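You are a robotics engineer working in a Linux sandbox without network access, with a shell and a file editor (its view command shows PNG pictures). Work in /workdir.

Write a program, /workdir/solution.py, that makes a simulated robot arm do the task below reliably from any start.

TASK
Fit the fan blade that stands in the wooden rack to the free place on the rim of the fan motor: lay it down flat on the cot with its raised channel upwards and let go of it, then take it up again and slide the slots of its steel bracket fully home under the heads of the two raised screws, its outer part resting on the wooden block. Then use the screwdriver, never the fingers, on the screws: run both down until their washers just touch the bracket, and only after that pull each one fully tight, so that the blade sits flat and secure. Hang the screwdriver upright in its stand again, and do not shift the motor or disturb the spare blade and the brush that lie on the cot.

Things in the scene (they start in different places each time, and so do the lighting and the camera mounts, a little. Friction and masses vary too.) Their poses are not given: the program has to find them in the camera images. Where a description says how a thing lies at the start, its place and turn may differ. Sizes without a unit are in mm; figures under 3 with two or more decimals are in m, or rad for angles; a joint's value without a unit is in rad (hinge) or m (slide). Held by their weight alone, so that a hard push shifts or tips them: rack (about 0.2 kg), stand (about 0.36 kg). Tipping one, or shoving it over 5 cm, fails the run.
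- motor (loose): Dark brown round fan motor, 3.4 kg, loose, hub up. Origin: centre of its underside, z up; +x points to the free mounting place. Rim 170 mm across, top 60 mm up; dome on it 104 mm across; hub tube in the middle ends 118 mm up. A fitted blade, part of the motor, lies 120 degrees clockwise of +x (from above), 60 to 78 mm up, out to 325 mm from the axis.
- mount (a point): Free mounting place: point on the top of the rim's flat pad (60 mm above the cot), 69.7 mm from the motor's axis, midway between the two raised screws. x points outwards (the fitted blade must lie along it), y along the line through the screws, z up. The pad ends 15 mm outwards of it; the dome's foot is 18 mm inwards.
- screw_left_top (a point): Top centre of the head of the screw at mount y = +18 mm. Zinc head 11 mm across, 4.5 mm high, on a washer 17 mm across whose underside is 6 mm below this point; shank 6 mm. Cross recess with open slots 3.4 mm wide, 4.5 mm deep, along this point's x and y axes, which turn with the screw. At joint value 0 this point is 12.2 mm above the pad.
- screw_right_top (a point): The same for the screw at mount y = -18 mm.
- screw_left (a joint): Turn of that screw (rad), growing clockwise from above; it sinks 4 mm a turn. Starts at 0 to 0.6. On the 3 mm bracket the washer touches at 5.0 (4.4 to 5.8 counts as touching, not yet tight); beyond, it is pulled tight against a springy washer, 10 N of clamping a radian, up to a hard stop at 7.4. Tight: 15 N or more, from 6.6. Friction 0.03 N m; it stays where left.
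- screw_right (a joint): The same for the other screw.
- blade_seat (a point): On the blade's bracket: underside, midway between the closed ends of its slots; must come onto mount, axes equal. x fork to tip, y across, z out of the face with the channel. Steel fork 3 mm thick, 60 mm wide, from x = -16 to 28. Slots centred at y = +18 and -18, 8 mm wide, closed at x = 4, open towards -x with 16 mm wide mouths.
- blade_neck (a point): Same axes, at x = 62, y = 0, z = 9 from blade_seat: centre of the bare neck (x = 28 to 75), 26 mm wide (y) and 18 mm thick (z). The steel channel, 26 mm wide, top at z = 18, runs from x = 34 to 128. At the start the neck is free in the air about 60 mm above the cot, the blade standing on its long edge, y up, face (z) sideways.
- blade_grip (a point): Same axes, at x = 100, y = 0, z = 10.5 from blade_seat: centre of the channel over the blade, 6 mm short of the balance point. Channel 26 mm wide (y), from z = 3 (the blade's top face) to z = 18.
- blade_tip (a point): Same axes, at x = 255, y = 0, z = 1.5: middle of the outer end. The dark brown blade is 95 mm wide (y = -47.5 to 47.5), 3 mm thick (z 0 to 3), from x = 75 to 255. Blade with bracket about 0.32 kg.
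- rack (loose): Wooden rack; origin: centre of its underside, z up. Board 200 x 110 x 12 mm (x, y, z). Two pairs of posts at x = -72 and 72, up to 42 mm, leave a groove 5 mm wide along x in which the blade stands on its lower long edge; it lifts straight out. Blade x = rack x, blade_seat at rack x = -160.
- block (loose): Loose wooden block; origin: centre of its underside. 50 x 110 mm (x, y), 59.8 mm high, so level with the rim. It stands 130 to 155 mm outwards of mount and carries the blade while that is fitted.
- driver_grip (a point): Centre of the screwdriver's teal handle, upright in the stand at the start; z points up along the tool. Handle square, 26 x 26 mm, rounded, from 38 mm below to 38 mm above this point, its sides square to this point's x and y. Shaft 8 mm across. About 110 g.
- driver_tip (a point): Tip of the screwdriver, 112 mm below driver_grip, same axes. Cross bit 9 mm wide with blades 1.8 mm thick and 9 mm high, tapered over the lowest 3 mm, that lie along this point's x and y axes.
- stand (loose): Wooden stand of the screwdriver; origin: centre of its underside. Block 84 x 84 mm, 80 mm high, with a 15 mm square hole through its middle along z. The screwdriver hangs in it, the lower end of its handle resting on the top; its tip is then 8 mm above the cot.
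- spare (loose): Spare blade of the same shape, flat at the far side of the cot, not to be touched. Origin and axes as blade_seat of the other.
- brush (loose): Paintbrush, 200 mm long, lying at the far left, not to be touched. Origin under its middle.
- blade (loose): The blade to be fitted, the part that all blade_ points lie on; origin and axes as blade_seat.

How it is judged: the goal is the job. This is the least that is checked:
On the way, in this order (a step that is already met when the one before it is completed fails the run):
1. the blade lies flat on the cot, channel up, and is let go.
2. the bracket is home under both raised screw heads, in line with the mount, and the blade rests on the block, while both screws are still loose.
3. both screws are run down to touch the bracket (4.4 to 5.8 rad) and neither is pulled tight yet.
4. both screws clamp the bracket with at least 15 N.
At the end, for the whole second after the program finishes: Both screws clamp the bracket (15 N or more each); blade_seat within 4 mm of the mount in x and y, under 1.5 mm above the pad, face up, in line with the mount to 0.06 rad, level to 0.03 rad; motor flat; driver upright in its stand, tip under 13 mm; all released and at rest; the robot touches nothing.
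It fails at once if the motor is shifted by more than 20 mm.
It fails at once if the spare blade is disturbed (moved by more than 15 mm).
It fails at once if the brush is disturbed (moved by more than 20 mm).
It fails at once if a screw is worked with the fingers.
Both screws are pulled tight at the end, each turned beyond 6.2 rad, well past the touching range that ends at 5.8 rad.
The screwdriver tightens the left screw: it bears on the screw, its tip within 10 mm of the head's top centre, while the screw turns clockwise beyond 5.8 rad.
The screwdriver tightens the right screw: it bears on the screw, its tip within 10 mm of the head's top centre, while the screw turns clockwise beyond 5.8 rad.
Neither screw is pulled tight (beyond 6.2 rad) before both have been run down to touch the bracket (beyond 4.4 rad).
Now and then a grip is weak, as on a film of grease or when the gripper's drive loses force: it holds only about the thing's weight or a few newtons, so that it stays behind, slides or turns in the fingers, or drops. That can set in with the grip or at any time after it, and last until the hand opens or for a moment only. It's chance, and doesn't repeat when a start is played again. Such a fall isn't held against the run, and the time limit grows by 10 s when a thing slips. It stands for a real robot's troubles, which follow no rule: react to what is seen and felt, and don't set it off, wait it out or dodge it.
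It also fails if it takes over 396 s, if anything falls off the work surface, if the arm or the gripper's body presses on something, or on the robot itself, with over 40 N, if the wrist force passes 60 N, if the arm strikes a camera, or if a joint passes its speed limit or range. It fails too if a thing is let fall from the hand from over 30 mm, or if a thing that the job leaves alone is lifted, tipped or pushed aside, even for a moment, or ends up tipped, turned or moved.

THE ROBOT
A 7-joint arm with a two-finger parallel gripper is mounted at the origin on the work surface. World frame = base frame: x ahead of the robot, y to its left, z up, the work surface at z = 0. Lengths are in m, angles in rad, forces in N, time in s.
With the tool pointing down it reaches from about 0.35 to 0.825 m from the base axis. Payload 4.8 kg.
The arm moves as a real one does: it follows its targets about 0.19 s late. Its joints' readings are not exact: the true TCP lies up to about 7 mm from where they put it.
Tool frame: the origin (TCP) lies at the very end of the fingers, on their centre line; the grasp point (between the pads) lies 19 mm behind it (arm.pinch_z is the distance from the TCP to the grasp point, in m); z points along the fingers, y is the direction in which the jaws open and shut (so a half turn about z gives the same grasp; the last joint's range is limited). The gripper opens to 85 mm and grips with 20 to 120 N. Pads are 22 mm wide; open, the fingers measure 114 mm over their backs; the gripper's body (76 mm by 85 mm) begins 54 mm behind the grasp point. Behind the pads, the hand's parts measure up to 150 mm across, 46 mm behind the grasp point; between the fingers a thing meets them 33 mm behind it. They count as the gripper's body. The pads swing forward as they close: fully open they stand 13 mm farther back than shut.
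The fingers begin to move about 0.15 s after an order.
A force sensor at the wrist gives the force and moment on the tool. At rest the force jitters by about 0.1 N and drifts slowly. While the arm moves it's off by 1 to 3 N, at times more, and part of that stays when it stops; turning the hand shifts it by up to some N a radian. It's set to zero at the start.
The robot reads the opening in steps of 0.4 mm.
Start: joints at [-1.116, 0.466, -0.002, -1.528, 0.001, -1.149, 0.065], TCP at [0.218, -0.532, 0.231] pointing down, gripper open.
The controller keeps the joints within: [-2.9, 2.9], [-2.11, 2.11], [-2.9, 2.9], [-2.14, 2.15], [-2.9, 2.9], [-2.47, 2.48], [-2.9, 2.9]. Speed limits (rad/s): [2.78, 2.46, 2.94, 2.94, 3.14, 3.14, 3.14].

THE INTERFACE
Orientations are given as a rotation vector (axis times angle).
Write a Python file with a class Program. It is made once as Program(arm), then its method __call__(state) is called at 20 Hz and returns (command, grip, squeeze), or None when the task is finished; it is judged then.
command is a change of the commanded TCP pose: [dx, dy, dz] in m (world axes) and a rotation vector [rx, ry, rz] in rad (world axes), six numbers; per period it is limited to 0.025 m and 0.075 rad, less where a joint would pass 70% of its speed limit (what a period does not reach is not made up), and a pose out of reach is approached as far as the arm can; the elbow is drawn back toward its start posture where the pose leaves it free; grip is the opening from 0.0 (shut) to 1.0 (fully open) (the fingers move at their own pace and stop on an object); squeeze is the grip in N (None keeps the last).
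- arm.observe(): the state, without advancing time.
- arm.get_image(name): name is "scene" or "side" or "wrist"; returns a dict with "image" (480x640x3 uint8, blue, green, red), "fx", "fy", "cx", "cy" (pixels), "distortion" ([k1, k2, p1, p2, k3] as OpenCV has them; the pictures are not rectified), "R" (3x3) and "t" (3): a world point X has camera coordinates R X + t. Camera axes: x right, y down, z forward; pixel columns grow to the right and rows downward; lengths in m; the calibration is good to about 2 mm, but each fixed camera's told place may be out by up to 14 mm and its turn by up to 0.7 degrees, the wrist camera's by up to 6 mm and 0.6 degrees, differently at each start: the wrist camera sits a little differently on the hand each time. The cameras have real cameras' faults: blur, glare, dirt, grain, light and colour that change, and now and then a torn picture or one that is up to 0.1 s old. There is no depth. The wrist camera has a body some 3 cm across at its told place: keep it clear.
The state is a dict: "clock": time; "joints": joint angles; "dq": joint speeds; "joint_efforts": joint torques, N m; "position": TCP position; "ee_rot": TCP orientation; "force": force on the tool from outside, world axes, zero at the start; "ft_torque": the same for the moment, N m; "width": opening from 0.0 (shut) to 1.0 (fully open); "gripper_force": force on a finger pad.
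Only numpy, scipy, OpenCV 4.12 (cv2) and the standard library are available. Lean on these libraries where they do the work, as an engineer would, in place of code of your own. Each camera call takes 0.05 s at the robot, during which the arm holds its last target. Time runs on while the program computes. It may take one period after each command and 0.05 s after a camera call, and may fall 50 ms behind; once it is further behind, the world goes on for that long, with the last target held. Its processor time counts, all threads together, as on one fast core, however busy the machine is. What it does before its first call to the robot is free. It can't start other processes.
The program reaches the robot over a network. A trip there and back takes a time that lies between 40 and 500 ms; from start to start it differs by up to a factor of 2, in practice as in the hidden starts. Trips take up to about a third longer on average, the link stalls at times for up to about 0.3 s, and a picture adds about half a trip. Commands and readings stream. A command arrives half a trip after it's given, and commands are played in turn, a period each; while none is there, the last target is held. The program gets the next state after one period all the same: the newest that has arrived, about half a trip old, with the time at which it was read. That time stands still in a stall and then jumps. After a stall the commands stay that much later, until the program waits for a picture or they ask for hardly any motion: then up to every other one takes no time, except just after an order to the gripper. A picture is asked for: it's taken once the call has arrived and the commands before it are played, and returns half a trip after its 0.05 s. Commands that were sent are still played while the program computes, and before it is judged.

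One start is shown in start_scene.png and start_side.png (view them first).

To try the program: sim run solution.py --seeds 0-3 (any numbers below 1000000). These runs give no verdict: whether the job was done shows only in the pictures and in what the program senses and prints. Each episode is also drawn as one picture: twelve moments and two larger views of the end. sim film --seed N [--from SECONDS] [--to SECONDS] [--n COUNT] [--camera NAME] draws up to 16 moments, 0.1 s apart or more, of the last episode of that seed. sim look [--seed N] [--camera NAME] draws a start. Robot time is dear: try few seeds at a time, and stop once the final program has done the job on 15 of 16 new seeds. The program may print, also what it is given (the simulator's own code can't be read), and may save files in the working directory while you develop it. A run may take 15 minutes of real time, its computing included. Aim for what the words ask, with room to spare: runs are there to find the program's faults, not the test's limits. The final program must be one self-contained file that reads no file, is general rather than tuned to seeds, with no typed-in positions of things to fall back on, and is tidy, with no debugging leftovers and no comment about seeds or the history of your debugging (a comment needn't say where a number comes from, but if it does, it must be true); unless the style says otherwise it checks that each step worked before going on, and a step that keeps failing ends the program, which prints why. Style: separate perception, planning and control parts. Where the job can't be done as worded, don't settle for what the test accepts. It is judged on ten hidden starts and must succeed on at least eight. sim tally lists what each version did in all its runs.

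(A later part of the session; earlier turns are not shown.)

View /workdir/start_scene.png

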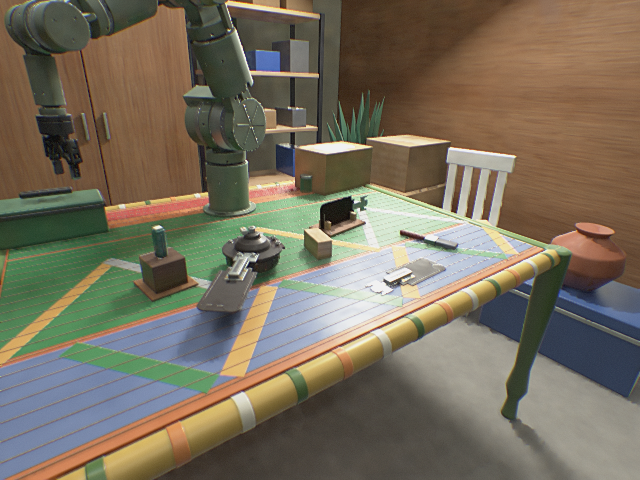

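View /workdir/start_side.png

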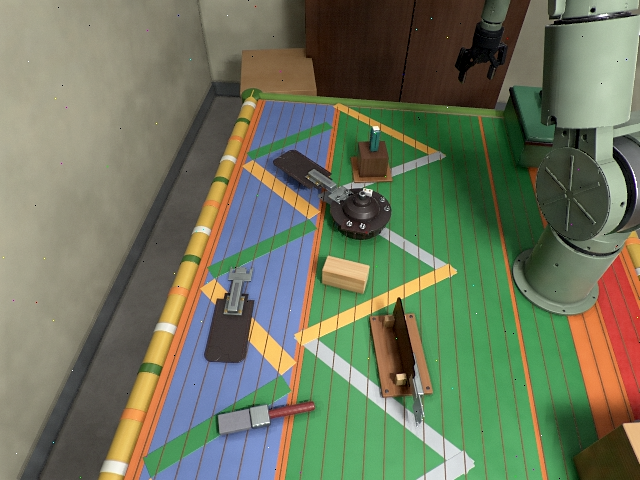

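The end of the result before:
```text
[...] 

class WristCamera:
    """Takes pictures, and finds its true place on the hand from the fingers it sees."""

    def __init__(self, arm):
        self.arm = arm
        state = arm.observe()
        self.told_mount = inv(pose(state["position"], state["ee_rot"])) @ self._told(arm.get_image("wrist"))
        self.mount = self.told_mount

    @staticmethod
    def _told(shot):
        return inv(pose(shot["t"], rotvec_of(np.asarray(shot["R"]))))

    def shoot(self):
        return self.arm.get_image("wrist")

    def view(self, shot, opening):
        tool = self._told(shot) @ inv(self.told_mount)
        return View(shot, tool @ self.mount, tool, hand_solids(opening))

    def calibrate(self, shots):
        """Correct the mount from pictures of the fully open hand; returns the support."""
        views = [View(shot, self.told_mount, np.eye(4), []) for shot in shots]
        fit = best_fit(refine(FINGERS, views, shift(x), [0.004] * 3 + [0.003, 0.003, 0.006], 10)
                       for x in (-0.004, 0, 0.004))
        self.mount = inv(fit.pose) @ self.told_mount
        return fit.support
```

```bash
cd /workdir/dev && python3 show.py j9 'range(0)' 2>&1 | cut -c1-200 | head -100; cat show.py; ls ../data | head -50; sim tally | tail -30
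```

```text
11.6 choose MOTOR 0.72 [ 511.85 -114.18   -1.04] yaw 1.565 tilt 0.00
11.6 choose BLOCK 0.68 [504.44 104.73  -0.9 ] yaw -1.504 tilt 0.00
11.6 choose STAND 0.73 [ 507.05 -319.16   -2.91] yaw -1.271 tilt 0.00
11.6 choose LOADED_RACK 0.67 [368.96 266.19  -4.82] yaw -1.780 tilt 0.00
19.3 unrack_blade fit LOADED_RACK v[3, 4] sup 0.57 d [-0.74 -1.07  2.32] [1.92 1.49 0.38] at [368.06 267.13  -2.5 ]
19.3 see_racked_blade fit BLADE v[3, 4] sup 0.64 d [0.88 0.32 1.02] [48.65 -1.62 -0.44] at [401.32 422.6   57.65]
29.1 held BLADE v5 sup 0.65  [-0.26  0.02  0.32] [ 0.35  3.09 -0.37] tip [106.6  113.18  27.44]
35.5 touch (array([281.34, 442.97,  35.27]), np.float64(7.1))
44.2 take_blade fit BLADE v[6] sup 0.70 d [-1.35  2.13 -0.83] [-0.13  0.76 15.59] at [297.26 549.33  -0.94]
46.5 take_blade fit BLADE v[7] sup 0.69 d [ 1.08 -0.3   0.73] [0.04 0.05 0.52] at [296.76 548.33  -0.22]
56.3 see_mount fit MOTOR v[8] sup 0.70 d [-1.59  3.75 -0.85] [-0.   -0.    0.08] at [ 508.09 -115.76   -1.91]
56.3 held BLADE v8 sup 0.69  [-0.68 -0.39 -0.08] [-0.06  1.77  2.25] tip [104.88  -0.39 119.08]
56.3 slide_blade_home fit BLADE v[8] sup 0.72 d [-0.75 -0.35 -0.15] [ 0.3   4.5  -0.34] at [512.94 -10.48 119.78]
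58.6 see_mount fit MOTOR v[9] sup 0.68 d [ 0.19 -0.01  0.11] [ 0.   -0.02 -0.56] at [ 508.1  -115.57   -1.79]
58.6 held BLADE v9 sup 0.69  [-0.05 -0.    0.33] [ 0.17  2.63 -0.02] tip [105.06  -0.34 119.29]
58.6 slide_blade_home fit BLADE v[9] sup 0.71 d [-0.06 -0.02  0.6 ] [ 0.38 14.29  0.15] at [508.88 -20.41  67.91]
65.7 touch (array([508.77,  84.84,  67.32]), np.float64(3.9))
70.9 touch None
74.3 see_mount fit MOTOR v[10] sup 0.64 d [ 0.39 -0.15 -0.55] [ 0.02  0.06 -2.37] at [ 508.25 -115.18   -2.35]
74.3 inspect_bracket fit BLADE v[10] sup 0.65 d [-0.08 -0.72  0.05] [ 0.06 -0.14 -0.85] at [508.82 -41.22  59.51]
82.8 choose RACK 0.78 [369.67 267.46  -4.93] yaw -1.779 tilt 0.01
82.8 find_lying_blade BLADE 0.74 [511.25 -40.23  60.82] yaw 1.568 tilt 0.06
82.8 see_racked_blade fit BLADE v[11, 12] sup 0.29 d [-14.28   0.11   0.87] [-7.8   7.24 -0.21] at [406.04 437.79  55.02]
82.8 recover_blade fit CHANNEL_END v[11, 12] sup 0.95 d [ 0.28 -0.29  0.37] [ 0.01 -0.04 -0.04] at [511.52 -39.94  61.21]
89.4 take_blade fit BLADE v[13] sup 0.71 d [-1.49  2.96 -1.1 ] [-0.21 -0.06 -0.5 ] at [508.37 -41.71  59.56]
91.9 take_blade fit BLADE v[14] sup 0.61 d [ 0.16  0.13 -0.37] [-0.4   0.33 -2.49] at [508.26 -41.56  59.18]
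99.1 see_mount fit MOTOR v[15] sup 0.73 d [-0.43  0.08 -0.01] [ 0.01 -0.01  0.58] at [ 508.18 -115.61   -2.35]
99.1 held BLADE v15 sup 0.51  [0.7  0.61 0.25] [ 0.56  0.71 -4.68] tip [103.38   0.68 118.75]
99.1 slide_blade_home fit BLADE v[15] sup 0.60 d [0.8  0.61 0.68] [ 0.05 13.52  2.89] at [508.02  -9.83 118.02]
101.5 see_mount fit MOTOR v[16] sup 0.69 d [0.1  0.05 0.41] [ 0.01 -0.01  0.32] at [ 508.13 -115.51   -1.94]
101.5 held BLADE v16 sup 0.58  [-0.17  0.04  0.75] [0.1  5.64 0.23] tip [103.91   0.66 118.96]
101.5 slide_blade_home fit BLADE v[16] sup 0.61 d [-0.11  0.01  1.35] [-0.29 16.63  2.48] at [508.55 -20.5   67.06]
107.0 touch (array([510.65,  83.31,  68.18]), np.float64(2.4))
110.3 touch (array([510.59,  76.44,  68.78]), np.float64(2.1))
113.8 see_mount fit MOTOR v[17] sup 0.53 d [-2.44 -0.53 -0.02] [-0.03 -0.   -6.85] at [ 508.64 -117.96   -1.95]
113.8 inspect_bracket fit BLADE v[17] sup 0.62 d [-1.37 -0.46  0.11] [-0.19  1.   -3.18] at [510.79 -28.47  63.35]
122.3 choose RACK 0.78 [369.56 267.64  -5.19] yaw -1.779 tilt 0.01
122.3 find_lying_blade BLADE 0.77 [513.2  -28.07  67.3 ] yaw 1.565 tilt 0.07
122.3 see_racked_blade fit BLADE v[18, 19] sup 0.37 d [-7.55 -0.47 -5.57] [-136.83    4.12   -0.11] at [410.75 430.07  54.19]
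122.3 recover_blade fit CHANNEL_END v[18, 19] sup 0.89 d [ 0.23 -0.27  0.4 ] [ 0.01 -0.05 -0.05] at [513.45 -27.82  67.7 ]
128.2 take_blade fit BLADE v[20] sup 0.74 d [-1.43  2.92 -0.69] [-0.35 -0.15  0.12] at [510.31 -29.53  66.51]
130.7 take_blade fit BLADE v[21] sup 0.62 d [ 0.36 -0.14  0.82] [ 1.15  0.06 -4.32] at [510.4  -29.13  67.33]
137.1 see_mount fit MOTOR v[22] sup 0.61 d [ 0.27 -0.67  0.23] [-0.   -0.   -4.09] at [ 509.31 -117.7    -1.72]
137.1 held BLADE v22 sup 0.57  [ 0.62  0.31 -0.38] [ 0.48 -3.02 -1.83] tip [103.04   0.36 119.38]
137.1 slide_blade_home fit BLADE v[22] sup 0.59 d [ 0.72  0.31 -0.43] [ 0.17 -3.91  0.43] at [509.86 -12.57 118.28]
139.4 see_mount fit MOTOR v[23] sup 0.66 d [0.22 0.27 0.28] [-0.02 -0.02 -4.34] at [ 509.04 -117.47   -1.45]
139.4 held BLADE v23 sup 0.56  [ 0.03 -0.03 -0.27] [ 0.14 -1.37  0.46] tip [103.13   0.3  119.3 ]
139.4 slide_blade_home fit BLADE v[23] sup 0.57 d [ 0.02 -0.01 -0.43] [ 0.24 -2.59  0.72] at [510.86 -22.48  66.17]
143.7 touch (array([513.85,  81.51,  69.14]), np.float64(1.1))
146.8 touch (array([513.68,  74.44,  69.74]), np.float64(1.9))
150.4 see_mount fit MOTOR v[24] sup 0.49 d [-1.81 -0.36 -0.43] [-0.02 -0.01 -4.21] at [ 509.36 -119.29   -1.87]
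150.4 inspect_bracket fit BLADE v[24] sup 0.67 d [-1.36  0.09 -0.65] [-0.05  0.86 -1.77] at [513.77 -30.49  65.07]
from u import *
import P
def load(s):
    L=dict(log=[],views=[],fits=[],ev=[]);f=open(f'/workdir/data/r{s}.pkl','rb')
    while 1:
        try: k,x=pickle.load(f);L[k].append(x)
        except Exception: return L
def view(L,i):
    sh,c,t,op=L['views'][i][:4]; return P.View(sh,c,t,P.hand_solids(op))
def trace(L,a,b,k=2):
    for st,T,g,w in [l for l in L['log'] if a<=l[0]['clock']<=b][::k]:
        print('%.2f'%st['clock'],np.round(T[:3,3]*1e3,1),np.round((st['position']-T[:3,3])*1e3,1),'yaw %.3f %.3f'%(P.yaw_of(T),P.yaw_of(P.pose(rotvec=st['ee_rot']))),'F',np.round(st['force'],1),np.round(st['ft_torque'],2),'w %.1f %.0f'%(st['width']*85,st['gripper_force']),w[-30:])
if __name__=='__main__':
    L=load(sys.argv[1])
    if len(sys.argv)>2 and sys.argv[2]=='t': trace(L,float(sys.argv[3]),float(sys.argv[4]),int(sys.argv[5]))
    else:
        if len(sys.argv)<4: print('\n'.join(L['ev']))
        ix=eval(sys.argv[2]) if len(sys.argv)>2 else range(len(L['views']))
        o=[]
        for i in ix:
            if i>=len(L['views']): break
            im=draw(P,view(L,i),[(getattr(P,n),T) for n,vs,T,_ in L['fits'] if i in vs and hasattr(P,n)][-4:],2 if len(ix)<=4 else 1); cv2.putText(im,'%d t=%.0f'%(i,L['views'][i][4]),(5,470),0,.7,(0,255,255),2);o.append(im)
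        if o: tile(o,2 if len(o)<=4 else 3 if len(o)<13 else 4,f=1 if 4<len(o)<13 else .75)
ex1.pkl
o1.pkl
o2.pkl
o3.pkl
o4.pkl
o5.pkl
o6.pkl
o7.pkl
o8.pkl
o9.pkl
r0.pkl
r1.pkl
r10.pkl
r2.pkl
r3.pkl
r4.pkl
r5.pkl
r6.pkl
r7.pkl
r8.pkl
r9.pkl
ra3.pkl
rb3.pkl
rc0.pkl
rc1.pkl
rd0.pkl
re1.pkl
re2.pkl
rf4.pkl
rf5.pkl
rg6.pkl
rg7.pkl
rh8.pkl
rh9.pkl
ri10.pkl
ri8.pkl
ri9.pkl
rj10.pkl
rj8.pkl
rj9.pkl
rx3.pkl
s0.pkl
s1.pkl
s10.pkl
s11.pkl
s12.pkl
s13.pkl
s14.pkl
s15.pkl
s2.pkl
versions 1-9: 31 runs
version 10, dev/run.py: 1 runs, on seeds 3; peak wrist force 32 N, highest fall 1 mm, largest shift of a thing to be left alone 5 mm
version 11, dev/run.py: 2 runs, on seeds 0-1; peak wrist force 23 N, highest fall 0 mm, largest shift of a thing to be left alone 2 mm
version 12, dev/run.py: 2 runs, on seeds 0-1; peak wrist force 48 N, highest fall 1 mm, largest shift of a thing to be left alone 8 mm
version 13, dev/run.py: 1 runs, on seeds 3; peak wrist force 42 N, highest fall 0 mm, largest shift of a thing to be left alone 5 mm
version 14, dev/run.py: 1 runs, on seeds 0; peak wrist force 58 N, highest fall 1 mm, largest shift of a thing to be left alone 7 mm
version 15, dev/run.py: 2 runs, on seeds 1-2; peak wrist force 45 N, highest fall 1 mm, largest shift of a thing to be left alone 1 mm
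version 16, dev/run.py: 2 runs, on seeds 1-2; peak wrist force 36 N, highest fall 1 mm, largest shift of a thing to be left alone 4 mm
version 17, dev/run.py: 2 runs, on seeds 4-5; peak wrist force 37 N, highest fall 1 mm, largest shift of a thing to be left alone 1 mm
version 18, dev/run.py: 2 runs, on seeds 6-7; peak wrist force 39 N, highest fall 1 mm, largest shift of a thing to be left alone 1 mm
version 19, dev/run.py: 2 runs, on seeds 8-9; peak wrist force 40 N, highest fall 122 mm, largest shift of a thing to be left alone 7 mm
version 20, dev/run.py: 3 runs, on seeds 8-10; peak wrist force 49 N, highest fall 126 mm, largest shift of a thing to be left alone 4 mm
version 21, dev/run.py: 3 runs, on seeds 8-10; peak wrist force 29 N, highest fall 12 mm, largest shift of a thing to be left alone 9 mm
The program as it stands hasn't run.
```

```bash
cd /workdir/dev && python3 show.py j9 t 92 97 2 | cut -c1-190; echo; python3 show.py j9 t 46.5 51 2 | cut -c1-190; echo;  python3 show.py j9 t 59 72 4 | cut -c1-190
```

```text
92.42 [506.8  62.5  90.7] [-0.  -0.3  0.6] yaw -1.574 -1.575 F [-0.6 -0.2 -0.3] [0.01 0.06 0.01] w 43.8 0 fit_blade/take_blade/move/step
92.50 [506.9  62.5  90. ] [ 0.1 -0.3  1.7] yaw -1.574 -1.575 F [-0.5 -0.2 -0. ] [0.02 0.05 0.  ] w 43.8 0 fit_blade/take_blade/move/step
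92.60 [507.   62.5  88. ] [ 0.  -0.3  3.7] yaw -1.575 -1.575 F [-0.3 -0.1 -0.3] [0.01 0.03 0.  ] w 43.8 0 fit_blade/take_blade/move/step
92.71 [507.2  62.5  84.9] [-0.2 -0.3  6.9] yaw -1.575 -1.575 F [-0.4 -0.1 -0.2] [0.01 0.05 0.  ] w 43.8 0 fit_blade/take_blade/move/step
92.78 [507.4  62.5  81.1] [-0.4 -0.3 10.6] yaw -1.575 -1.575 F [-0.5 -0.3 -0.3] [0.01 0.05 0.01] w 43.8 0 fit_blade/take_blade/move/step
92.91 [507.7  62.5  77.2] [-0.4 -0.2 14.4] yaw -1.576 -1.574 F [-0.8 -0.3 -0.5] [-0.01  0.07  0.01] w 43.8 0 fit_blade/take_blade/move/step
92.98 [508.   62.5  73.3] [-0.3 -0.2 18.1] yaw -1.576 -1.575 F [-0.4 -0.1 -0.4] [ 0.01  0.04 -0.  ] w 43.8 0 fit_blade/take_blade/move/step
93.10 [508.2  62.5  69.8] [-0.6 -0.3 20.9] yaw -1.576 -1.575 F [-0.8 -0.2 -0.4] [0.   0.05 0.02] w 43.8 0 fit_blade/take_blade/move/step
93.19 [508.4  62.5  67.2] [ 0.2 -0.  22.7] yaw -1.577 -1.575 F [-0.4 -0.1 -0.1] [0.01 0.05 0.01] w 43.8 0 fit_blade/take_blade/move/step
93.30 [508.4  62.5  65.9] [ 0.7  0.1 20.9] yaw -1.577 -1.575 F [-0.4 -0.3  0.2] [ 0.    0.03 -0.01] w 43.8 0 fit_blade/take_blade/move/step
93.38 [508.5  62.5  65.5] [ 0.4 -0.  17.6] yaw -1.577 -1.576 F [-0.2 -0.9 -0.1] [0.02 0.04 0.  ] w 43.8 0 fit_blade/take_blade/move/step
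93.52 [508.5  62.5  65.5] [-0.7 -0.6  9.7] yaw -1.577 -1.576 F [-0.5 -0.6 -0.1] [0.02 0.05 0.01] w 43.8 0 ke_blade/move/settle/wait/step
93.61 [508.5  62.5  65.5] [-0.9 -0.8  5.6] yaw -1.577 -1.576 F [-0.6 -0.3 -0.2] [0.01 0.04 0.01] w 43.8 0 ke_blade/move/settle/wait/step
93.72 [508.5  62.5  65.5] [-0.7 -0.8  2.5] yaw -1.577 -1.576 F [-0.3 -0.7 -0.3] [0.02 0.05 0.01] w 43.8 0 ke_blade/move/settle/wait/step
93.81 [508.5  62.5  65.5] [-0.4 -0.7  1.3] yaw -1.577 -1.577 F [-0.4 -0.3 -0.3] [0.01 0.05 0.01] w 43.8 0 ke_blade/move/settle/wait/step
93.92 [508.5  62.5  65.5] [-0.1 -0.4  0.9] yaw -1.577 -1.577 F [-0.6 -0.2 -0.2] [0.01 0.04 0.  ] w 43.8 0 ke_blade/move/settle/wait/step
94.02 [508.5  62.5  65.5] [ 0.1 -0.2  0.8] yaw -1.577 -1.578 F [-0.4 -0.3 -0.4] [-0.    0.04 -0.01] w 43.8 0 ke_blade/move/settle/wait/step
94.11 [508.5  62.5  65.5] [ 0.  -0.2  0.7] yaw -1.577 -1.578 F [-0.5 -0.3 -0.2] [0.01 0.04 0.02] w 43.8 0 ke_blade/move/settle/wait/step
94.18 [508.5  62.5  65.5] [ 0.1 -0.4  0.6] yaw -1.577 -1.577 F [-0.3 -0.4 -0.3] [0.01 0.04 0.  ] w 43.8 0 lade/take_blade/pick/wait/step
94.29 [508.5  62.5  65.5] [ 0.  -0.4  0.5] yaw -1.577 -1.577 F [-0.4 -0.5 -0.1] [ 0.01  0.05 -0.01] w 43.8 0 lade/take_blade/pick/wait/step
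94.38 [508.5  62.5  65.5] [-0.  -0.4  0.4] yaw -1.577 -1.577 F [-0.6 -0.3  0. ] [0.02 0.04 0.01] w 43.8 0 lade/take_blade/pick/wait/step
94.52 [508.5  62.5  65.5] [-0.1 -0.5  0.2] yaw -1.577 -1.577 F [-0.6 -0.5 -0.1] [ 0.02  0.05 -0.  ] w 43.8 0 lade/take_blade/pick/wait/step
94.60 [508.5  62.6  65.5] [-0.2 -0.6  0.1] yaw -1.577 -1.577 F [-0.6 -0.4 -0.3] [ 0.01  0.04 -0.01] w 43.8 0 lade/take_blade/pick/move/step
94.68 [508.5  63.3  65.7] [-0.2 -1.3 -0.1] yaw -1.577 -1.577 F [-0.5 -0.4 -0.2] [ 0.01  0.04 -0.  ] w 37.0 0 lade/take_blade/pick/move/step
94.79 [508.5  65.   66. ] [-0.1 -3.1 -0.5] yaw -1.577 -1.577 F [-2.6  2.2 18.9] [0.48 0.39 0.03] w 25.5 23 lade/take_blade/pick/move/step
94.91 [508.5  67.6  66.6] [-0.1 -5.6 -1.1] yaw -1.577 -1.577 F [-5.9  2.  22.8] [0.38 1.04 0.01] w 25.5 23 lade/take_blade/pick/move/step
95.00 [508.5  70.4  67.2] [-0.  -8.5 -1.7] yaw -1.577 -1.577 F [-6.2  1.6 25.2] [0.37 1.02 0.01] w 25.5 23 lade/take_blade/pick/move/step
95.09 [508.5  73.3  67.8] [  0.  -11.4  -2.3] yaw -1.577 -1.577 F [-7.2  1.  27.4] [ 0.22  1.19 -0.01] w 25.5 24 lade/take_blade/pick/move/step
95.21 [508.5  76.2  68.4] [  0.  -14.3  -2.9] yaw -1.577 -1.578 F [-7.5  0.1 27.9] [0.02 1.3  0.01] w 25.5 24 lade/take_blade/pick/move/step
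95.30 [508.6  79.1  69. ] [  0.1 -17.2  -3.5] yaw -1.577 -1.580 F [-6.4 -0.4 27.3] [-0.06  1.11  0.07] w 25.5 24 lade/take_blade/pick/move/step
95.40 [508.6  81.9  69.6] [  0.1 -19.9  -4.1] yaw -1.577 -1.583 F [-3.7 -4.5 22.8] [-0.85  0.6   0.11] w 25.5 23 lade/take_blade/pick/move/step
95.50 [508.6  84.1  70. ] [  0.1 -20.6  -4.5] yaw -1.577 -1.585 F [ 0.7 -4.3 14. ] [-0.75 -0.17  0.04] w 25.5 22 lade/take_blade/pick/move/step
95.61 [508.6  85.2  70.3] [ -0.3 -19.   -4.7] yaw -1.577 -1.585 F [ 2.  -3.4 10.1] [-0.62 -0.27  0.16] w 25.5 22 lade/take_blade/pick/move/step
95.70 [508.6  85.6  70.4] [ -0.6 -16.8  -4.8] yaw -1.577 -1.585 F [ 1.1 -2.6  9.5] [-0.48 -0.18  0.15] w 25.5 22 lade/take_blade/pick/move/step
95.82 [508.6  85.6  70.4] [ -1.6 -13.1  -4.7] yaw -1.577 -1.585 F [-0.4 -1.5  0.6] [-0.1   0.09  0.01] w 25.5 21 ke_blade/pick/settle/wait/step
95.88 [508.6  85.6  70.4] [ -2.7 -11.3  -4.6] yaw -1.577 -1.585 F [-0.7 -0.8 -3. ] [ 0.02  0.06 -0.01] w 25.5 20 ke_blade/pick/settle/wait/step
96.02 [508.6  85.6  70.4] [-4.3 -6.4 -3.6] yaw -1.577 -1.581 F [-1.1 -0.2 -3.5] [0.   0.12 0.  ] w 25.5 20 ke_blade/pick/settle/wait/step
96.08 [508.6  85.6  70.4] [-3.1 -4.1 -2.2] yaw -1.577 -1.580 F [-0.5  0.2 -3.4] [0.01 0.09 0.  ] w 25.5 21 ke_blade/pick/settle/wait/step
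96.22 [508.6  85.6  70.4] [-0.5 -1.3  0. ] yaw -1.577 -1.578 F [-0.5 -0.1 -3. ] [0.06 0.06 0.01] w 25.2 24 ke_blade/pick/settle/wait/step
96.28 [508.6  85.6  70.4] [-0.2 -0.8  0.4] yaw -1.577 -1.577 F [-0.5 -0.4 -3.2] [-0.    0.06  0.01] w 25.2 25 ke_blade/pick/settle/wait/step
96.41 [508.6  85.6  70.4] [-0.2 -0.6  0.5] yaw -1.577 -1.577 F [-0.7 -0.4 -3.3] [0.01 0.08 0.02] w 25.2 30 ke_blade/pick/settle/wait/step
96.51 [508.6  85.6  70.4] [-0.3 -0.4  0.5] yaw -1.577 -1.577 F [-0.6 -0.3 -3.3] [0.01 0.09 0.01] w 24.8 34 ke_blade/pick/settle/wait/step
96.61 [508.6  85.6  70.4] [-0.3 -0.2  0.4] yaw -1.577 -1.577 F [-0.4 -0.4 -3.7] [0.01 0.08 0.01] w 24.8 38 ke_blade/pick/settle/wait/step
96.72 [508.6  85.6  70.4] [-0.2 -0.   0.4] yaw -1.577 -1.576 F [-0.8 -0.3 -3.2] [-0.    0.09  0.01] w 24.8 43 ke_blade/pick/settle/wait/step
96.80 [508.6  85.6  70.4] [-0.2  0.1  0.4] yaw -1.577 -1.576 F [-0.6 -0.5 -3.2] [0.01 0.08 0.01] w 24.4 45 ke_blade/pick/settle/wait/step
96.88 [508.6  85.6  70.4] [-0.2  0.3  0.3] yaw -1.577 -1.576 F [-0.8 -0.3 -3.6] [0.   0.07 0.  ] w 24.4 51 e/take_blade/rise_to/move/step

46.50 [277.2 447.3  31. ] [-0.2  1.2  2. ] yaw 1.377 1.381 F [-1.3  0.6 -0.3] [ 0.01 -0.   -0.03] w 43.8 0 take_blade/look_from/wait/step
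47.10 [277.2 447.2  30.8] [ 0.4 -0.3  0.7] yaw 1.377 1.377 F [-1.2  0.3 -0.1] [ 0.   -0.   -0.03] w 43.8 0 fit_blade/take_blade/move/step
47.20 [277.2 447.2  29.9] [ 0.3 -0.2  1.6] yaw 1.377 1.377 F [-1.   0.4 -0.2] [ 0.   -0.   -0.03] w 43.8 0 fit_blade/take_blade/move/step
47.31 [277.2 447.1  27.7] [ 0.3 -0.1  3.8] yaw 1.377 1.377 F [-1.   0.6  0. ] [ 0.01  0.01 -0.02] w 43.8 0 fit_blade/take_blade/move/step
47.38 [277.1 447.   24.4] [0.3 0.  7.1] yaw 1.377 1.377 F [-0.8  0.4 -0.1] [-0.    0.01 -0.04] w 43.8 0 fit_blade/take_blade/move/step
47.46 [277.1 446.8  20.7] [ 0.4  0.2 10.8] yaw 1.377 1.377 F [-1.   0.4 -0.2] [ 0.    0.   -0.01] w 43.8 0 fit_blade/take_blade/move/step
47.61 [277.  446.7  17. ] [ 0.4  0.2 14.6] yaw 1.377 1.377 F [-0.9  0.7  0.1] [-0.02 -0.01 -0.01] w 43.8 0 fit_blade/take_blade/move/step
47.71 [276.9 446.5  13.3] [ 0.2 -0.1 17.6] yaw 1.378 1.377 F [-1.3  0.2  0. ] [-0.03  0.   -0.01] w 43.8 0 fit_blade/take_blade/move/step
47.80 [276.9 446.4  10. ] [ 0.6  0.6 19.1] yaw 1.378 1.377 F [-0.9  0.6 -0.1] [ 0.01 -0.01 -0.01] w 43.8 0 fit_blade/take_blade/move/step
47.89 [276.8 446.3   7.8] [ 0.8  1.  18.4] yaw 1.378 1.377 F [-1.1  0.3  0.2] [ 0.   -0.01 -0.02] w 43.8 0 fit_blade/take_blade/move/step
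48.00 [276.8 446.3   6.9] [ 0.9  1.3 15.1] yaw 1.378 1.377 F [-0.8  0.4  0.1] [ 0.   -0.   -0.01] w 43.8 0 fit_blade/take_blade/move/step
48.06 [276.8 446.3   6.7] [ 1.   1.4 13. ] yaw 1.378 1.377 F [-1.   1.   0.2] [-0.01  0.   -0.03] w 43.8 0 fit_blade/take_blade/move/step
48.17 [276.8 446.3   6.7] [1.3 1.8 8.8] yaw 1.378 1.378 F [-0.7  0.5  0. ] [ 0.01 -0.01  0.  ] w 43.8 0 ke_blade/move/settle/wait/step
48.31 [276.8 446.3   6.7] [1.5 2.3 4.9] yaw 1.378 1.378 F [-1.2  0.7 -0.4] [-0.01 -0.01 -0.03] w 43.8 0 ke_blade/move/settle/wait/step
48.40 [276.8 446.3   6.7] [1.6 2.5 3.1] yaw 1.378 1.378 F [-1.2  0.4 -0.2] [ 0.   -0.   -0.02] w 43.8 0 ke_blade/move/settle/wait/step
48.51 [276.8 446.3   6.7] [1.1 1.6 1.7] yaw 1.378 1.378 F [-1.   0.4 -0. ] [ 0.   -0.01 -0.03] w 43.8 0 ke_blade/move/settle/wait/step
48.60 [276.8 446.3   6.7] [0.6 0.4 1.1] yaw 1.378 1.378 F [-1.   0.5 -0.1] [-0.   -0.01 -0.03] w 43.8 0 ke_blade/move/settle/wait/step
48.67 [276.8 446.3   6.7] [0.4 0.1 1. ] yaw 1.378 1.378 F [-1.1  0.5 -0.4] [ 0.01 -0.01 -0.02] w 43.8 0 ke_blade/move/settle/wait/step
48.77 [276.8 446.3   6.7] [0.3 0.  1. ] yaw 1.378 1.378 F [-1.5  0.8 -0.1] [-0.01 -0.01 -0.02] w 43.8 0 ke_blade/move/settle/wait/step
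48.90 [276.8 446.3   6.7] [ 0.3 -0.   1.1] yaw 1.378 1.378 F [-1.2  0.4 -0.3] [-0.   -0.02 -0.01] w 43.8 0 lade/take_blade/pick/wait/step
48.98 [276.8 446.3   6.7] [ 0.3 -0.1  1.1] yaw 1.378 1.378 F [-1.3  0.3 -0.3] [ 0.   -0.   -0.03] w 43.8 0 lade/take_blade/pick/wait/step
49.10 [276.8 446.3   6.7] [ 0.2 -0.3  1. ] yaw 1.378 1.378 F [-1.   0.6  0.1] [-0.   -0.01 -0.02] w 43.8 0 lade/take_blade/pick/wait/step
49.17 [276.8 446.3   6.7] [ 0.  -0.6  0.7] yaw 1.378 1.378 F [-1.2  0.5 -0.2] [-0.   -0.02 -0.01] w 43.8 0 lade/take_blade/pick/wait/step
49.26 [276.8 446.3   6.7] [-0.1 -0.8  0.3] yaw 1.378 1.378 F [-1.2  0.6 -0.3] [ 0.   -0.02 -0.03] w 43.8 0 lade/take_blade/pick/move/step
49.37 [276.8 446.3   7.5] [-0.2 -1.  -0.5] yaw 1.378 1.378 F [-1.4  0.5 -0.4] [ 0.   -0.01 -0.02] w 43.8 0 lade/take_blade/pick/move/step
49.50 [276.8 446.3   9.4] [-0.2 -1.1 -2.4] yaw 1.378 1.378 F [ 4.6 -1.6  5.3] [-0.37 -1.47 -0.05] w 25.9 4 lade/take_blade/pick/move/step
49.57 [276.8 446.3  12. ] [-0.2 -1.1 -4.9] yaw 1.378 1.378 F [-1.4  2.9 11. ] [ 0.44 -0.04 -0.04] w 25.2 23 lade/take_blade/pick/move/step
49.71 [276.8 446.3  13.9] [-0.2 -1.2 -6.9] yaw 1.378 1.378 F [-0.7  2.1  4.6] [ 0.28 -0.16 -0.03] w 25.2 22 lade/take_blade/pick/move/step
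49.80 [276.8 446.3  14.7] [-0.3 -1.3 -7.6] yaw 1.378 1.378 F [-0.6  1.2  2. ] [ 0.16 -0.14 -0.03] w 25.2 22 lade/take_blade/pick/move/step
49.86 [276.8 446.3  14.7] [-0.3 -1.3 -7.6] yaw 1.378 1.378 F [-0.8  1.1  0.7] [ 0.11 -0.12 -0.02] w 25.2 22 ke_blade/pick/settle/wait/step
50.01 [276.8 446.3  14.7] [-0.4 -1.5 -7.6] yaw 1.378 1.377 F [-1.2  0.9 -3.4] [ 0.08 -0.03 -0.03] w 25.2 21 ke_blade/pick/settle/wait/step
50.08 [276.8 446.3  14.7] [-1.1 -3.  -7.4] yaw 1.378 1.377 F [-1.4  0.1 -3.5] [ 0.04 -0.01 -0.01] w 25.2 21 ke_blade/pick/settle/wait/step
50.19 [276.8 446.3  14.7] [-1.7 -4.1 -5.8] yaw 1.378 1.377 F [-1.2  0.2 -3.6] [ 0.02 -0.   -0.02] w 25.2 21 ke_blade/pick/settle/wait/step
50.30 [276.8 446.3  14.7] [-1.5 -3.6 -2.8] yaw 1.378 1.377 F [-1.1  0.1 -3.4] [-0.   -0.02 -0.02] w 25.2 23 ke_blade/pick/settle/wait/step
50.41 [276.8 446.3  14.7] [-0.5 -1.7 -0. ] yaw 1.378 1.378 F [-0.9  0.5 -2.9] [ 0.03 -0.01 -0.01] w 25.2 25 ke_blade/pick/settle/wait/step
50.51 [276.8 446.3  14.7] [ 0.1 -0.4  1.1] yaw 1.378 1.378 F [-1.   0.6 -3.1] [ 0.03 -0.02 -0.02] w 25.2 29 ke_blade/pick/settle/wait/step
50.55 [276.8 446.3  14.7] [ 0.2 -0.2  1.1] yaw 1.378 1.378 F [-0.9  0.6 -3.3] [ 0.02 -0.01 -0.01] w 24.8 30 ke_blade/pick/settle/wait/step
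50.71 [276.8 446.3  14.7] [ 0.2 -0.2  1.3] yaw 1.378 1.378 F [-1.2  0.6 -3.1] [-0.   -0.   -0.02] w 24.8 36 ke_blade/pick/settle/wait/step
50.80 [276.8 446.3  14.9] [ 0.2 -0.2  1.2] yaw 1.378 1.378 F [-1.2  0.6 -3.3] [ 0.   -0.01 -0.01] w 24.4 40 e/take_blade/rise_to/move/step
50.88 [276.8 446.3  16. ] [ 0.3 -0.   0.1] yaw 1.378 1.378 F [-1.1  0.6 -3.8] [ 0.01 -0.02 -0.01] w 24.4 45 e/take_blade/rise_to/move/step
51.00 [276.8 446.3  19.2] [ 0.3  0.  -3. ] yaw 1.378 1.378 F [-1.2  0.6 -3.7] [ 0.01 -0.01 -0.03] w 24.4 51 e/take_blade/rise_to/move/step

59.45 [508.7  84.7  73.5] [ 0.  -0.5  0.7] yaw -1.576 -1.576 F [-0.4 -0.4 -3.4] [-0.   -0.02 -0.  ] w 23.7 69 ade/slide_blade_home/move/step
59.66 [508.7  84.8  72. ] [ 0.  -0.6  2.3] yaw -1.577 -1.576 F [-0.5 -0.2 -3.4] [ 0.   -0.    0.01] w 23.7 69 ade/slide_blade_home/move/step
59.84 [508.8  84.8  71.2] [ 0.2 -0.5  3. ] yaw -1.577 -1.576 F [-0.4 -0.2 -3.7] [0.   0.01 0.01] w 23.7 69 ade/slide_blade_home/move/step
60.04 [508.8  84.8  71.2] [-0.1 -0.5  2.5] yaw -1.577 -1.576 F [-0.3 -0.  -3.3] [-0.01 -0.   -0.  ] w 23.7 69 ade_home/move/settle/wait/step
60.23 [508.8  84.8  71.2] [ 0.1 -0.4  1.3] yaw -1.577 -1.577 F [-0.4 -0.4 -3.1] [0.01 0.   0.  ] w 23.7 69 ade_home/move/settle/wait/step
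60.46 [508.8  84.8  71.2] [-0.  -0.5  0.5] yaw -1.577 -1.577 F [-0.6 -0.3 -3.1] [-0.    0.01  0.01] w 23.7 69 ade_home/move/settle/wait/step
60.58 [508.8  84.8  71.1] [ 0.1 -0.4  0.8] yaw -1.577 -1.577 F [-0.4 -0.2 -3.2] [ 0.01  0.02 -0.  ] w 23.7 69 de_blade_home/t2/_t/touch/step
60.86 [508.8  84.8  70.9] [ 0.1 -0.4  1.1] yaw -1.577 -1.577 F [-0.4 -0.3 -3.2] [ 0. -0. -0.] w 23.7 69 de_blade_home/t2/_t/touch/step
61.02 [508.8  84.8  70.7] [ 0.1 -0.4  1.1] yaw -1.577 -1.577 F [-0.4 -0.3 -3.2] [-0. -0. -0.] w 23.7 69 de_blade_home/t2/_t/touch/step
61.23 [508.8  84.8  70.5] [ 0.1 -0.4  1.2] yaw -1.577 -1.577 F [-0.5 -0.4 -3.5] [0.   0.01 0.  ] w 23.7 69 de_blade_home/t2/_t/touch/step
61.43 [508.8  84.8  70.3] [ 0.1 -0.4  1.3] yaw -1.577 -1.577 F [-0.3 -0.4 -3.2] [-0.    0.   -0.01] w 23.7 69 de_blade_home/t2/_t/touch/step
61.66 [508.8  84.8  70.1] [ 0.1 -0.4  1.2] yaw -1.577 -1.577 F [-0.3 -0.6 -3.1] [-0.  0. -0.] w 23.7 69 de_blade_home/t2/_t/touch/step
61.83 [508.8  84.8  69.9] [ 0.1 -0.4  1.2] yaw -1.577 -1.577 F [-0.1 -0.5 -3.2] [-0.    0.01 -0.  ] w 23.7 69 de_blade_home/t2/_t/touch/step
62.06 [508.8  84.8  69.7] [ 0.1 -0.4  1.2] yaw -1.577 -1.577 F [-0.1 -0.7 -3.1] [-0.   -0.   -0.01] w 23.7 69 de_blade_home/t2/_t/touch/step
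62.23 [508.8  84.8  69.5] [ 0.1 -0.4  1.3] yaw -1.577 -1.577 F [-0.2 -0.5 -3.3] [-0.    0.02  0.01] w 23.7 69 de_blade_home/t2/_t/touch/step
62.45 [508.8  84.8  69.3] [ 0.1 -0.4  1.2] yaw -1.577 -1.577 F [ 0.1 -0.5 -3.4] [ 0.    0.   -0.01] w 23.7 69 de_blade_home/t2/_t/touch/step
62.65 [508.8  84.8  69.1] [ 0.1 -0.4  1.2] yaw -1.577 -1.577 F [-0.2 -0.1 -3.4] [ 0.01 -0.   -0.01] w 23.7 69 de_blade_home/t2/_t/touch/step
62.85 [508.8  84.8  68.9] [ 0.1 -0.4  1.2] yaw -1.577 -1.577 F [-0.4 -0.3 -3.5] [-0.    0.01  0.01] w 23.7 69 de_blade_home/t2/_t/touch/step
63.02 [508.8  84.8  68.7] [ 0.1 -0.4  1.3] yaw -1.577 -1.577 F [-0.2 -0.5 -3.5] [0.   0.01 0.02] w 23.7 69 de_blade_home/t2/_t/touch/step
63.25 [508.8  84.8  68.5] [ 0.1 -0.4  1.2] yaw -1.577 -1.577 F [-0.5 -0.4 -3.1] [-0.   -0.01 -0.01] w 23.7 69 de_blade_home/t2/_t/touch/step
63.44 [508.8  84.8  68.3] [ 0.1 -0.4  1.2] yaw -1.577 -1.577 F [-0.3 -0.3 -3.5] [0.   0.01 0.  ] w 23.7 69 de_blade_home/t2/_t/touch/step
63.66 [508.8  84.8  68.1] [ 0.1 -0.4  1.2] yaw -1.577 -1.577 F [-0.5 -0.2 -3.2] [-0.01 -0.    0.  ] w 23.7 69 de_blade_home/t2/_t/touch/step
63.84 [508.8  84.8  67.9] [ 0.1 -0.4  1.2] yaw -1.577 -1.577 F [-0.2 -0.7 -3.1] [0.01 0.02 0.01] w 23.7 69 de_blade_home/t2/_t/touch/step
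64.04 [508.8  84.8  67.7] [ 0.1 -0.4  1.2] yaw -1.577 -1.577 F [-0.5 -0.5 -3.2] [ 0.01 -0.   -0.01] w 23.7 69 de_blade_home/t2/_t/touch/step
64.26 [508.8  84.8  67.5] [ 0.1 -0.4  1.2] yaw -1.577 -1.577 F [-0.3 -0.4 -3.4] [-0.    0.01 -0.01] w 23.7 69 de_blade_home/t2/_t/touch/step
64.45 [508.8  84.8  67.3] [ 0.1 -0.4  1.2] yaw -1.577 -1.577 F [-0.6 -0.9 -3.5] [-0.01  0.01 -0.01] w 23.7 69 de_blade_home/t2/_t/touch/step
64.61 [508.8  84.8  67.1] [ 0.1 -0.4  1.3] yaw -1.577 -1.577 F [-0.5 -0.5 -3.1] [ 0.01 -0.   -0.  ] w 23.7 69 de_blade_home/t2/_t/touch/step
64.85 [508.8  84.8  66.9] [ 0.1 -0.4  1.2] yaw -1.577 -1.577 F [-0.2 -0.6 -3. ] [ 0.   -0.    0.02] w 23.7 69 de_blade_home/t2/_t/touch/step
65.05 [508.8  84.8  66.7] [ 0.1 -0.4  1.2] yaw -1.577 -1.577 F [-0.3 -0.7 -3.3] [-0.01  0.01 -0.01] w 23.7 69 de_blade_home/t2/_t/touch/step
65.23 [508.8  84.8  66.5] [ 0.1 -0.4  1.2] yaw -1.577 -1.577 F [-0.4 -0.7 -3.3] [ 0.01  0.01 -0.01] w 23.7 69 de_blade_home/t2/_t/touch/step
65.45 [508.8  84.8  66.3] [ 0.1 -0.4  1.2] yaw -1.577 -1.577 F [-0.1 -0.4 -2.6] [ 0.02  0.02 -0.  ] w 23.7 69 de_blade_home/t2/_t/touch/step
65.66 [508.8  84.8  66.1] [ 0.2 -0.4  1.3] yaw -1.577 -1.577 F [-0.3 -0.6 -1.7] [0.02 0.09 0.01] w 23.7 69 de_blade_home/t2/_t/touch/step
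65.84 [508.8  84.8  69.1] [ 0.2 -0.5 -1.8] yaw -1.577 -1.577 F [-0.8 -0.8  1.2] [0.04 0.24 0.  ] w 23.7 70 ade/slide_blade_home/move/step
66.03 [508.8  84.8  70.8] [ 0.2 -0.4 -3.6] yaw -1.577 -1.577 F [-2.2 -0.3  7.6] [0.09 0.6  0.01] w 23.7 70 ade_home/move/settle/wait/step
66.25 [508.8  84.8  70.8] [ 0.5 -0.3 -3. ] yaw -1.577 -1.577 F [-0.4 -0.3 -3.5] [-0.01  0.01 -0.02] w 23.7 69 ade_home/move/settle/wait/step
66.46 [508.8  84.8  70.8] [ 1.3 -0.3 -0.7] yaw -1.577 -1.577 F [-0.4 -0.7 -3.3] [0. 0. 0.] w 23.7 69 ade_home/move/settle/wait/step
66.66 [508.8  84.8  70.8] [ 0.3 -0.4  0.7] yaw -1.577 -1.577 F [-0.1 -0.5 -3.7] [-0.01 -0.   -0.  ] w 23.7 69 ade_home/move/settle/wait/step
66.84 [508.8  84.8  70.8] [ 0.  -0.5  0.7] yaw -1.577 -1.577 F [-0.1 -0.8 -3.5] [-0.01  0.    0.01] w 23.7 69 ade_home/move/settle/wait/step
67.05 [508.8  83.9  70.5] [-0.   0.4  0.9] yaw -1.577 -1.577 F [-0.1 -0.7 -3.6] [ 0.01  0.01 -0.01] w 23.7 69 it_blade/slide_blade_home/step
67.25 [508.8  82.7  70.1] [0.  1.7 1.2] yaw -1.577 -1.577 F [-0.4 -0.5 -3.5] [ 0.    0.01 -0.  ] w 23.7 69 it_blade/slide_blade_home/step
67.42 [508.7  81.5  69.8] [0.1 2.8 1.6] yaw -1.577 -1.577 F [ 0.  -0.5 -3.5] [-0.    0.02 -0.01] w 23.7 69 it_blade/slide_blade_home/step
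67.65 [508.7  80.3  69.4] [0.4 2.8 1.9] yaw -1.577 -1.579 F [-0.3 -0.3 -3.6] [ 0.    0.01 -0.01] w 23.7 69 it_blade/slide_blade_home/step
67.83 [508.7  79.1  69. ] [0.6 3.1 2.3] yaw -1.577 -1.578 F [-0.2 -0.3 -3.3] [0.01 0.02 0.01] w 23.7 69 it_blade/slide_blade_home/step
68.04 [508.7  77.9  68.6] [-0.7  2.8  2. ] yaw -1.577 -1.577 F [ 1.2 -0.1 -2.8] [ 0.04 -0.3   0.21] w 23.7 69 it_blade/slide_blade_home/step
68.25 [508.7  76.7  68.2] [-0.4  2.7  1.9] yaw -1.577 -1.577 F [-0.4 -0.2 -3.8] [ 0.04  0.   -0.01] w 23.7 69 it_blade/slide_blade_home/step
68.46 [508.7  75.5  67.9] [0.1 2.8 1.9] yaw -1.577 -1.577 F [-0.2 -0.3 -3.4] [0.03 0.01 0.01] w 23.7 69 de_blade_home/t2/_t/touch/step
68.66 [508.7  74.3  67.9] [0.3 2.6 1.7] yaw -1.577 -1.576 F [-0.3 -0.5 -3.6] [-0.01  0.01  0.01] w 23.7 69 de_blade_home/t2/_t/touch/step
68.83 [508.7  73.1  67.9] [0.4 2.9 1.5] yaw -1.577 -1.576 F [-0.1 -0.3 -3.3] [ 0.01  0.02 -0.  ] w 23.7 69 de_blade_home/t2/_t/touch/step
69.04 [508.7  71.9  67.9] [0.4 3.  1.3] yaw -1.577 -1.577 F [-0.1 -0.3 -3.6] [-0. -0. -0.] w 23.7 69 de_blade_home/t2/_t/touch/step
69.25 [508.7  70.7  67.9] [0.3 2.9 1.1] yaw -1.577 -1.577 F [-0.4 -0.5 -3.5] [-0.01 -0.    0.  ] w 23.7 69 de_blade_home/t2/_t/touch/step
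69.46 [508.7  69.5  67.9] [0.2 2.9 0.9] yaw -1.577 -1.577 F [-0.3 -0.2 -3.5] [ 0.01 -0.01 -0.  ] w 23.7 69 de_blade_home/t2/_t/touch/step
69.65 [508.7  68.3  67.9] [0.1 3.  0.7] yaw -1.577 -1.577 F [-0.3 -0.3 -3.5] [ 0.01 -0.01  0.  ] w 23.7 69 de_blade_home/t2/_t/touch/step
69.85 [508.7  67.1  67.9] [0.  3.  0.5] yaw -1.577 -1.577 F [-0.5 -0.2 -3.5] [-0.    0.02 -0.  ] w 23.7 69 de_blade_home/t2/_t/touch/step
70.04 [508.6  65.9  67.9] [-0.   3.   0.4] yaw -1.577 -1.577 F [-0.3 -0.6 -3.5] [-0.01  0.01 -0.01] w 23.7 69 de_blade_home/t2/_t/touch/step
70.24 [508.6  64.7  67.9] [-0.1  2.9  0.3] yaw -1.577 -1.577 F [-0.5 -0.7 -3.6] [-0.01  0.01  0.  ] w 23.7 69 de_blade_home/t2/_t/touch/step
70.44 [508.6  63.8  67.9] [-0.1  2.5  0.2] yaw -1.577 -1.576 F [-0.2 -0.6 -3.8] [ 0.    0.01 -0.01] w 23.7 69 de_blade_home/t2/_t/touch/step
70.66 [508.6  63.8  67.9] [-0.2  1.3  0. ] yaw -1.577 -1.576 F [-0.2 -0.5 -3.6] [ 0.    0.   -0.01] w 23.7 69 de_blade_home/t2/_t/touch/step
70.84 [508.6  63.8  67.9] [-0.3  0.2 -0.1] yaw -1.577 -1.576 F [-0.5 -0.4 -3.2] [-0.01  0.01  0.01] w 23.7 69 de_blade_home/t2/_t/touch/step
71.05 [508.6  63.8  67.9] [-0.3 -0.6 -0.1] yaw -1.577 -1.577 F [-0.1 -0.4 -3.6] [0.   0.02 0.  ] w 23.7 69 lide_blade_home/open/wait/step
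71.22 [508.6  63.8  67.9] [ 0.1 -0.4  0.7] yaw -1.577 -1.577 F [-0.3 -0.4 -3.2] [ 0.01  0.01 -0.  ] w 23.7 69 lide_blade_home/open/wait/step
71.44 [508.6  63.8  67.9] [ 0.3 -0.3  0.9] yaw -1.577 -1.576 F [-0.8 -0.4 -0.4] [ 0.02 -0.   -0.01] w 32.0 0 lide_blade_home/open/wait/step
71.62 [508.6  63.8  67.9] [ 0.3 -0.3  0.9] yaw -1.577 -1.576 F [-0.6 -0.4 -0. ] [ 0.01 -0.    0.01] w 43.8 0 lide_blade_home/open/wait/step
71.85 [508.6  63.8  67.9] [ 0.3 -0.3  0.9] yaw -1.577 -1.576 F [-0.6 -0.5  0.1] [-0.    0.01 -0.02] w 43.8 0 lide_blade_home/open/wait/step
```

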